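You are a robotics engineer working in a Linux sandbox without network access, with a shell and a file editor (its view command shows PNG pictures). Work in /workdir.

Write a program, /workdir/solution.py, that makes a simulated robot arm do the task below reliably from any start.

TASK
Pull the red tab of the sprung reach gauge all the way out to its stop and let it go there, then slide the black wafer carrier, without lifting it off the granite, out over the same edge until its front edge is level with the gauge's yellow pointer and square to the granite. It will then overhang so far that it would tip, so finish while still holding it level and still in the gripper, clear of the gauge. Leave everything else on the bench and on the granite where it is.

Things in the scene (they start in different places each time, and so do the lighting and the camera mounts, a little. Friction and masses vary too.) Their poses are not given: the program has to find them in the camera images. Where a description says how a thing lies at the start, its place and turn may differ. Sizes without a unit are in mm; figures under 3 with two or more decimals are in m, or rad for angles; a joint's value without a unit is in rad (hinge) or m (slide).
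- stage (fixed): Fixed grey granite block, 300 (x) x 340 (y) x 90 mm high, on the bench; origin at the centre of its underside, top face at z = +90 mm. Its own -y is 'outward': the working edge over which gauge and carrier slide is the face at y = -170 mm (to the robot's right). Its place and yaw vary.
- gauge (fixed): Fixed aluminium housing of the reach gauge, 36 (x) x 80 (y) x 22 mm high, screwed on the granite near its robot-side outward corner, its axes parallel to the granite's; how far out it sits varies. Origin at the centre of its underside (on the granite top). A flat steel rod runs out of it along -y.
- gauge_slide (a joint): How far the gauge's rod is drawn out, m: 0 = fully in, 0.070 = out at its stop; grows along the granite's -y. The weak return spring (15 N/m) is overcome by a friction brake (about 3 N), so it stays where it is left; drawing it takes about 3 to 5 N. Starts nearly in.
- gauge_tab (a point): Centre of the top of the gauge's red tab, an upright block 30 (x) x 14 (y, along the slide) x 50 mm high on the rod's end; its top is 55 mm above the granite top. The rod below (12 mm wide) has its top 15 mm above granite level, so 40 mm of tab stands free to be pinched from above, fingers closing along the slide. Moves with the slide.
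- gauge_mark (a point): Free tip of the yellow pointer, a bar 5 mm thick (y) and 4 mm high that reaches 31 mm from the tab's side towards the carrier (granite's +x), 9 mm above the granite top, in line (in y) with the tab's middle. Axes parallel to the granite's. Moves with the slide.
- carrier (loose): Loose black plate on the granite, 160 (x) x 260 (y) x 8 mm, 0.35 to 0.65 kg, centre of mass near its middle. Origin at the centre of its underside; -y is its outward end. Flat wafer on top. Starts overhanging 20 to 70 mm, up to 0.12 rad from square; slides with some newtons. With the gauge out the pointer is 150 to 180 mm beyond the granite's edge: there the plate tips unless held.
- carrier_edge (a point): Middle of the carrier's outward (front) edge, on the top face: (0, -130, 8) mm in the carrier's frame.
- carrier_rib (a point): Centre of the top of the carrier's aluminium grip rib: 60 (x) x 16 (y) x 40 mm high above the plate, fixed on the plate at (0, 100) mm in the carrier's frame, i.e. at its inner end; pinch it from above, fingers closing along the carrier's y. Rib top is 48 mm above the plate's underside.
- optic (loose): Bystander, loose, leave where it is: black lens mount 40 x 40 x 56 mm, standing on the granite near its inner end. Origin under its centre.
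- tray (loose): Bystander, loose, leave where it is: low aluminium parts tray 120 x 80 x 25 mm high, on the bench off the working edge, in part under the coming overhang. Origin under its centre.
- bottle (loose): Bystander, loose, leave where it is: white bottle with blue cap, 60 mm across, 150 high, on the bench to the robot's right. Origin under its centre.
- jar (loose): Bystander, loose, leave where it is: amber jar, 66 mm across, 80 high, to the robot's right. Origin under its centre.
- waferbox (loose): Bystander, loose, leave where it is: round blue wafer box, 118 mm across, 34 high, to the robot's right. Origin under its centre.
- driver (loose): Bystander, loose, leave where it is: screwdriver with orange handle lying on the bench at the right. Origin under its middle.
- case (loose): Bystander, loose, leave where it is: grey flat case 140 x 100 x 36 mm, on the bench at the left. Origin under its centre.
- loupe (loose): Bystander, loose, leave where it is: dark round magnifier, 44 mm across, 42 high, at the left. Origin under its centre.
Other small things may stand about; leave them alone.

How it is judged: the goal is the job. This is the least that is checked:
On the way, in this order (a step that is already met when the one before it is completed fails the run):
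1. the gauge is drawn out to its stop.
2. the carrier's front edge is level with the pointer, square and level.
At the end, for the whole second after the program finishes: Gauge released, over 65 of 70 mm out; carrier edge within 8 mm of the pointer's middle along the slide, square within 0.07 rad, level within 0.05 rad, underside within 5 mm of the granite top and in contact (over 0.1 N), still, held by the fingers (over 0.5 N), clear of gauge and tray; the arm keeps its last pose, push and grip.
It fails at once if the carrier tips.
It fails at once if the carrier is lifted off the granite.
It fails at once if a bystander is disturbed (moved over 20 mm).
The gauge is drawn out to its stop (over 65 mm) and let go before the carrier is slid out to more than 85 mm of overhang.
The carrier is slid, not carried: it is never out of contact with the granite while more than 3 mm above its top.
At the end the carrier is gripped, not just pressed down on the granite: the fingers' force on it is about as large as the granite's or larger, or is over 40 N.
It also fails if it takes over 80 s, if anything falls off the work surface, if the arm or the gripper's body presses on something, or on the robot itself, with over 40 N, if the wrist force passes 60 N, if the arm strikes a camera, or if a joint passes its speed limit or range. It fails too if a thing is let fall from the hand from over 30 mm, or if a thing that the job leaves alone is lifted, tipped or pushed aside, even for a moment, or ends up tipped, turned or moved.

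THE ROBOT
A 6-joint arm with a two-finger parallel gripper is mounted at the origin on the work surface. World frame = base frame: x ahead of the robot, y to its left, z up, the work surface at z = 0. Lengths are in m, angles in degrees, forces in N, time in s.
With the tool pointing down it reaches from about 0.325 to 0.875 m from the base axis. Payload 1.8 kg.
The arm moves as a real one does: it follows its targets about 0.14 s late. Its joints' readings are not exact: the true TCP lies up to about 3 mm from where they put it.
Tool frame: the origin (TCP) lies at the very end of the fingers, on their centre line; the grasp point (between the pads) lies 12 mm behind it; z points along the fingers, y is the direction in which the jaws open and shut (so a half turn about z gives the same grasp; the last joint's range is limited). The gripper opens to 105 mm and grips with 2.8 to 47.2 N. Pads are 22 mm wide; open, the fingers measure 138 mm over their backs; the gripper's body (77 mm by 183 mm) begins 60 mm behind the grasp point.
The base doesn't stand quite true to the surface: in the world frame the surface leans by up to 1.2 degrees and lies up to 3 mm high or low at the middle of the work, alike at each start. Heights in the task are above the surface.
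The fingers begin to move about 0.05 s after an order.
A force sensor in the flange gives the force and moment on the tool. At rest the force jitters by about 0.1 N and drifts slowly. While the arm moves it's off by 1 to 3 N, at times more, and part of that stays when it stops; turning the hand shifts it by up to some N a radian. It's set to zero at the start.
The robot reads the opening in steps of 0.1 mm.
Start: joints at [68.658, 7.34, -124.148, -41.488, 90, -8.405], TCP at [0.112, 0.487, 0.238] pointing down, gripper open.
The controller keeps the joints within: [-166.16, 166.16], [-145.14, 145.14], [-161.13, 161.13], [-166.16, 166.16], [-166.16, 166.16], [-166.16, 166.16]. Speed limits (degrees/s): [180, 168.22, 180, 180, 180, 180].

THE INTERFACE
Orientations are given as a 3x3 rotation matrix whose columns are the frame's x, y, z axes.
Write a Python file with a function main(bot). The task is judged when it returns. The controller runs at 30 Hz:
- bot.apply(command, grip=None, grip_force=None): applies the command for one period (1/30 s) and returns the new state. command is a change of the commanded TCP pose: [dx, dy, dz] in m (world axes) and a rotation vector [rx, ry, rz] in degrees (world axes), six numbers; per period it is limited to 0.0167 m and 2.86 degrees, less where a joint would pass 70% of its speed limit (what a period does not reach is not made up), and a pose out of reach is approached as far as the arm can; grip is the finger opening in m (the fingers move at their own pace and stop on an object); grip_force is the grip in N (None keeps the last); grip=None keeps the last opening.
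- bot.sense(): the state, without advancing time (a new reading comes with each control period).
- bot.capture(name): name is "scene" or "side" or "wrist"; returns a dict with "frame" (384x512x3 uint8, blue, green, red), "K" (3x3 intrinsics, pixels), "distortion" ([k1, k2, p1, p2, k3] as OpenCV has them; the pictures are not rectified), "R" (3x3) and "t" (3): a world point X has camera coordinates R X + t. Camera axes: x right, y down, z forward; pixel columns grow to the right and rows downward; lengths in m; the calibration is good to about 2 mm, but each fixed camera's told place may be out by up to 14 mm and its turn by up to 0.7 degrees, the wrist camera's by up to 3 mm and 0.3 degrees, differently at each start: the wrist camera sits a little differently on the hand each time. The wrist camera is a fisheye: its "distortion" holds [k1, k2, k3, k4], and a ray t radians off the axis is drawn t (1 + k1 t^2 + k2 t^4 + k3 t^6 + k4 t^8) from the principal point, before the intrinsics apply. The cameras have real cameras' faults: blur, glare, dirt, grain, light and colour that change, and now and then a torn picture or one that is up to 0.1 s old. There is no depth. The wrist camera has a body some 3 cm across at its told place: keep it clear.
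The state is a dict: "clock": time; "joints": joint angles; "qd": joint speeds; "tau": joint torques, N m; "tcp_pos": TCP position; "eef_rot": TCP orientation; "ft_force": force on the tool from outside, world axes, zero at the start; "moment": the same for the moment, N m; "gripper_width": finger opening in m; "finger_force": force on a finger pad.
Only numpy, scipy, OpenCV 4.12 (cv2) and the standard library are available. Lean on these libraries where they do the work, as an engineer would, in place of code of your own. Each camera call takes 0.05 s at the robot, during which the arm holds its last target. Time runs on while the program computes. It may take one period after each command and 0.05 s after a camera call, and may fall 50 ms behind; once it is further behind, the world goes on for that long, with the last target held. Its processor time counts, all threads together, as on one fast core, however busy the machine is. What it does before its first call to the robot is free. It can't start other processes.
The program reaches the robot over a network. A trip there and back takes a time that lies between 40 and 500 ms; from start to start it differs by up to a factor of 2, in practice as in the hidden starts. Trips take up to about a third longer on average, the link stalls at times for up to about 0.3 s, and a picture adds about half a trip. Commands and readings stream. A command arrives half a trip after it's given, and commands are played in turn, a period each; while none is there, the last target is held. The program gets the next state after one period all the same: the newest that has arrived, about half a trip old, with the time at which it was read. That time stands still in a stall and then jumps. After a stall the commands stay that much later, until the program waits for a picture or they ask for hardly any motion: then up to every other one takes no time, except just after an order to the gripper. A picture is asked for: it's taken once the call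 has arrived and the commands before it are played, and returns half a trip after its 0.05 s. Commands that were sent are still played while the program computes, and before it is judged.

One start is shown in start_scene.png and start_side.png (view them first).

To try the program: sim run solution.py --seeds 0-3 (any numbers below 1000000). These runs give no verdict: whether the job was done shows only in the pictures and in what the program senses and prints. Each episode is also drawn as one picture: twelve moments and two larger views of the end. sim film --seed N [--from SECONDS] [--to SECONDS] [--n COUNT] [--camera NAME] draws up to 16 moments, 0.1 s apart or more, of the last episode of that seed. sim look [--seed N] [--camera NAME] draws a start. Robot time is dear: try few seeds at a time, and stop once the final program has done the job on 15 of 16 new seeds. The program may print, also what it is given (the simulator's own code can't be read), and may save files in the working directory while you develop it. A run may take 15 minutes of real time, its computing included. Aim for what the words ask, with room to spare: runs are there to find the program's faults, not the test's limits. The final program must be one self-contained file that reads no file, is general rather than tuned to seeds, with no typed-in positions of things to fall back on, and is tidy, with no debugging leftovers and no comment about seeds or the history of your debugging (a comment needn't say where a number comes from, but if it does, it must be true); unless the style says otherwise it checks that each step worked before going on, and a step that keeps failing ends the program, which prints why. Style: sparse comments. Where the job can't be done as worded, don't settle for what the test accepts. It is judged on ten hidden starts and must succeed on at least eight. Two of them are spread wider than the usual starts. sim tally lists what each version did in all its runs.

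View /workdir/start_scene.png

View /workdir/start_side.png

```bash
cd /workdir; ls -la; sim --help; nproc; python3 -c "import cv2,scipy,numpy;print(cv2.__version__,scipy.__version__,numpy.__version__)"
```

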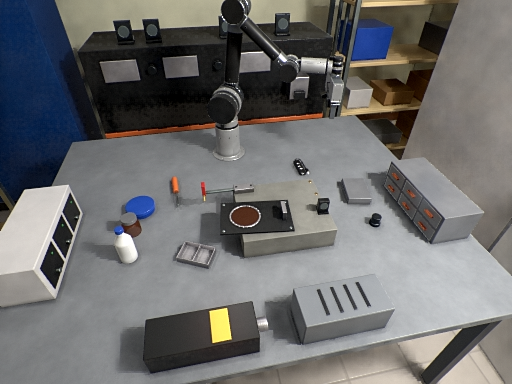

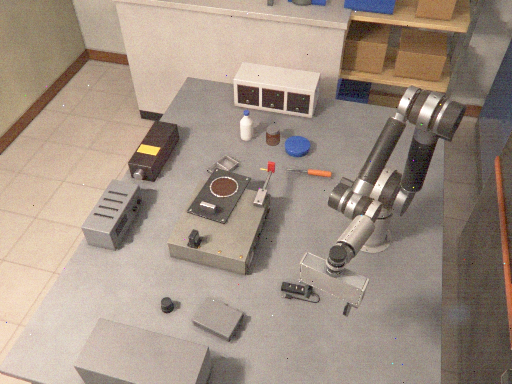

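```text
total 656
drwxr-xr-x  3 agent agent   4096 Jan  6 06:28 .
drwxr-xr-x 23 root  root    4096 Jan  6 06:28 ..
drwxr-xr-x  2 agent agent   4096 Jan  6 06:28 pics
-rw-r--r--  1 agent agent 283749 Jan  1  1970 start_scene.png
-rw-r--r--  1 agent agent 369723 Jan  1  1970 start_side.png
usage: sim [-h] {run,look,film,tally} ...

positional arguments:
  {run,look,film,tally}

options:
  -h, --help            show this help message and exit
4
4.12.0 1.16.1 2.3.5
```

```bash
cd /workdir; for c in run look film tally; do sim $c --help; done; ls pics; sim look --seed 1 --camera wrist; sim look --seed 1; sim tally
```

```bash
cd /workdir; python3 -c "
import cv2
a=cv2.imread('start_scene.png')[150:290,160:380];b=cv2.imread('start_side.png')[145:285,130:350]
import numpy as np
cv2.imwrite('z.png',cv2.resize(np.vstack([a,b]),None,fx=4,fy=4,interpolation=cv2.INTER_CUBIC))"
```

View /workdir/z.png

```text
usage: sim run [-h] [--seeds SEEDS] [--film] program

positional arguments:
  program

options:
  -h, --help     show this help message and exit
  --seeds SEEDS
  --film
usage: sim look [-h] [--seed SEED] [--camera CAMERA]

options:
  -h, --help       show this help message and exit
  --seed SEED
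  --camera CAMERA
usage: sim film [-h] [--seed SEED] [--from START] [--to STOP] [--n N]
                [--camera CAMERA]

options:
  -h, --help       show this help message and exit
  --seed SEED
  --from START
  --to STOP
  --n N
  --camera CAMERA
usage: sim tally [-h] [program]

positional arguments:
  program

options:
  -h, --help  show this help message and exit
picture: /workdir/pics/look_1.png
picture: /workdir/pics/look_2.png
no runs yet
```

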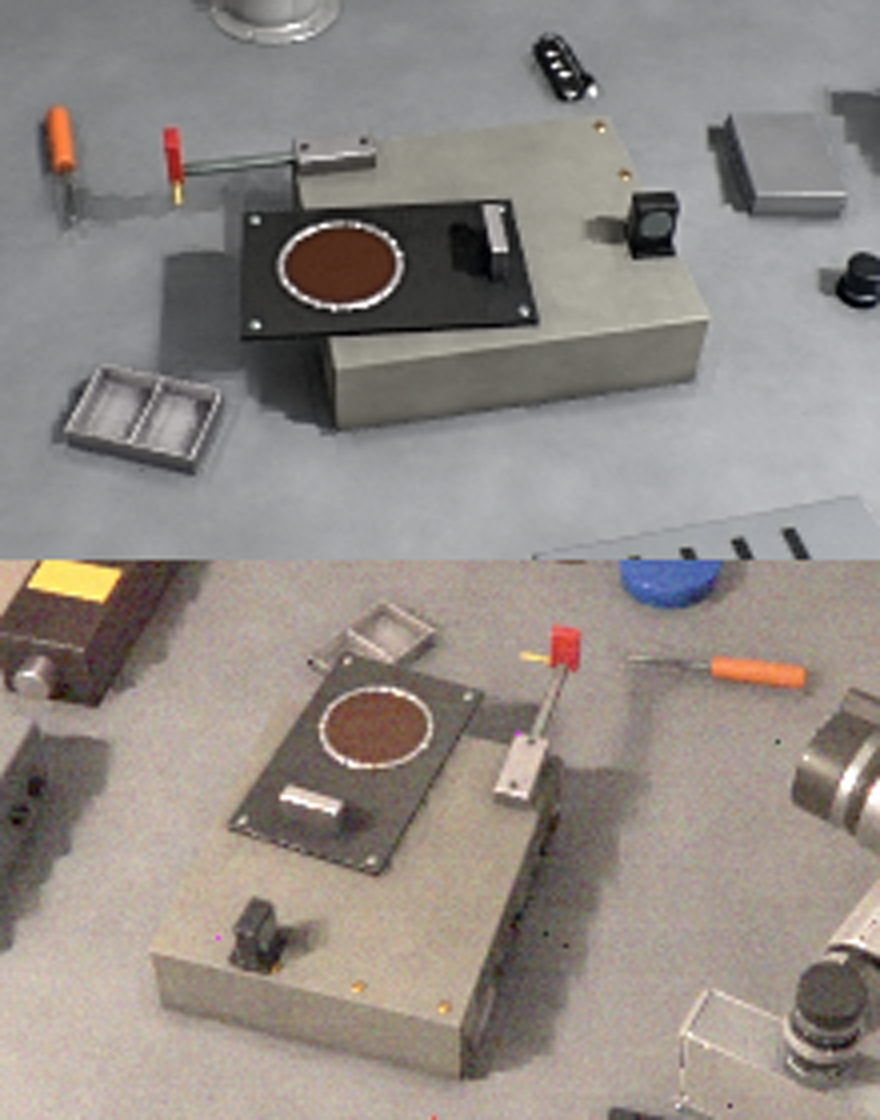

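View /workdir/pics/look_1.png

View /workdir/pics/look_2.png

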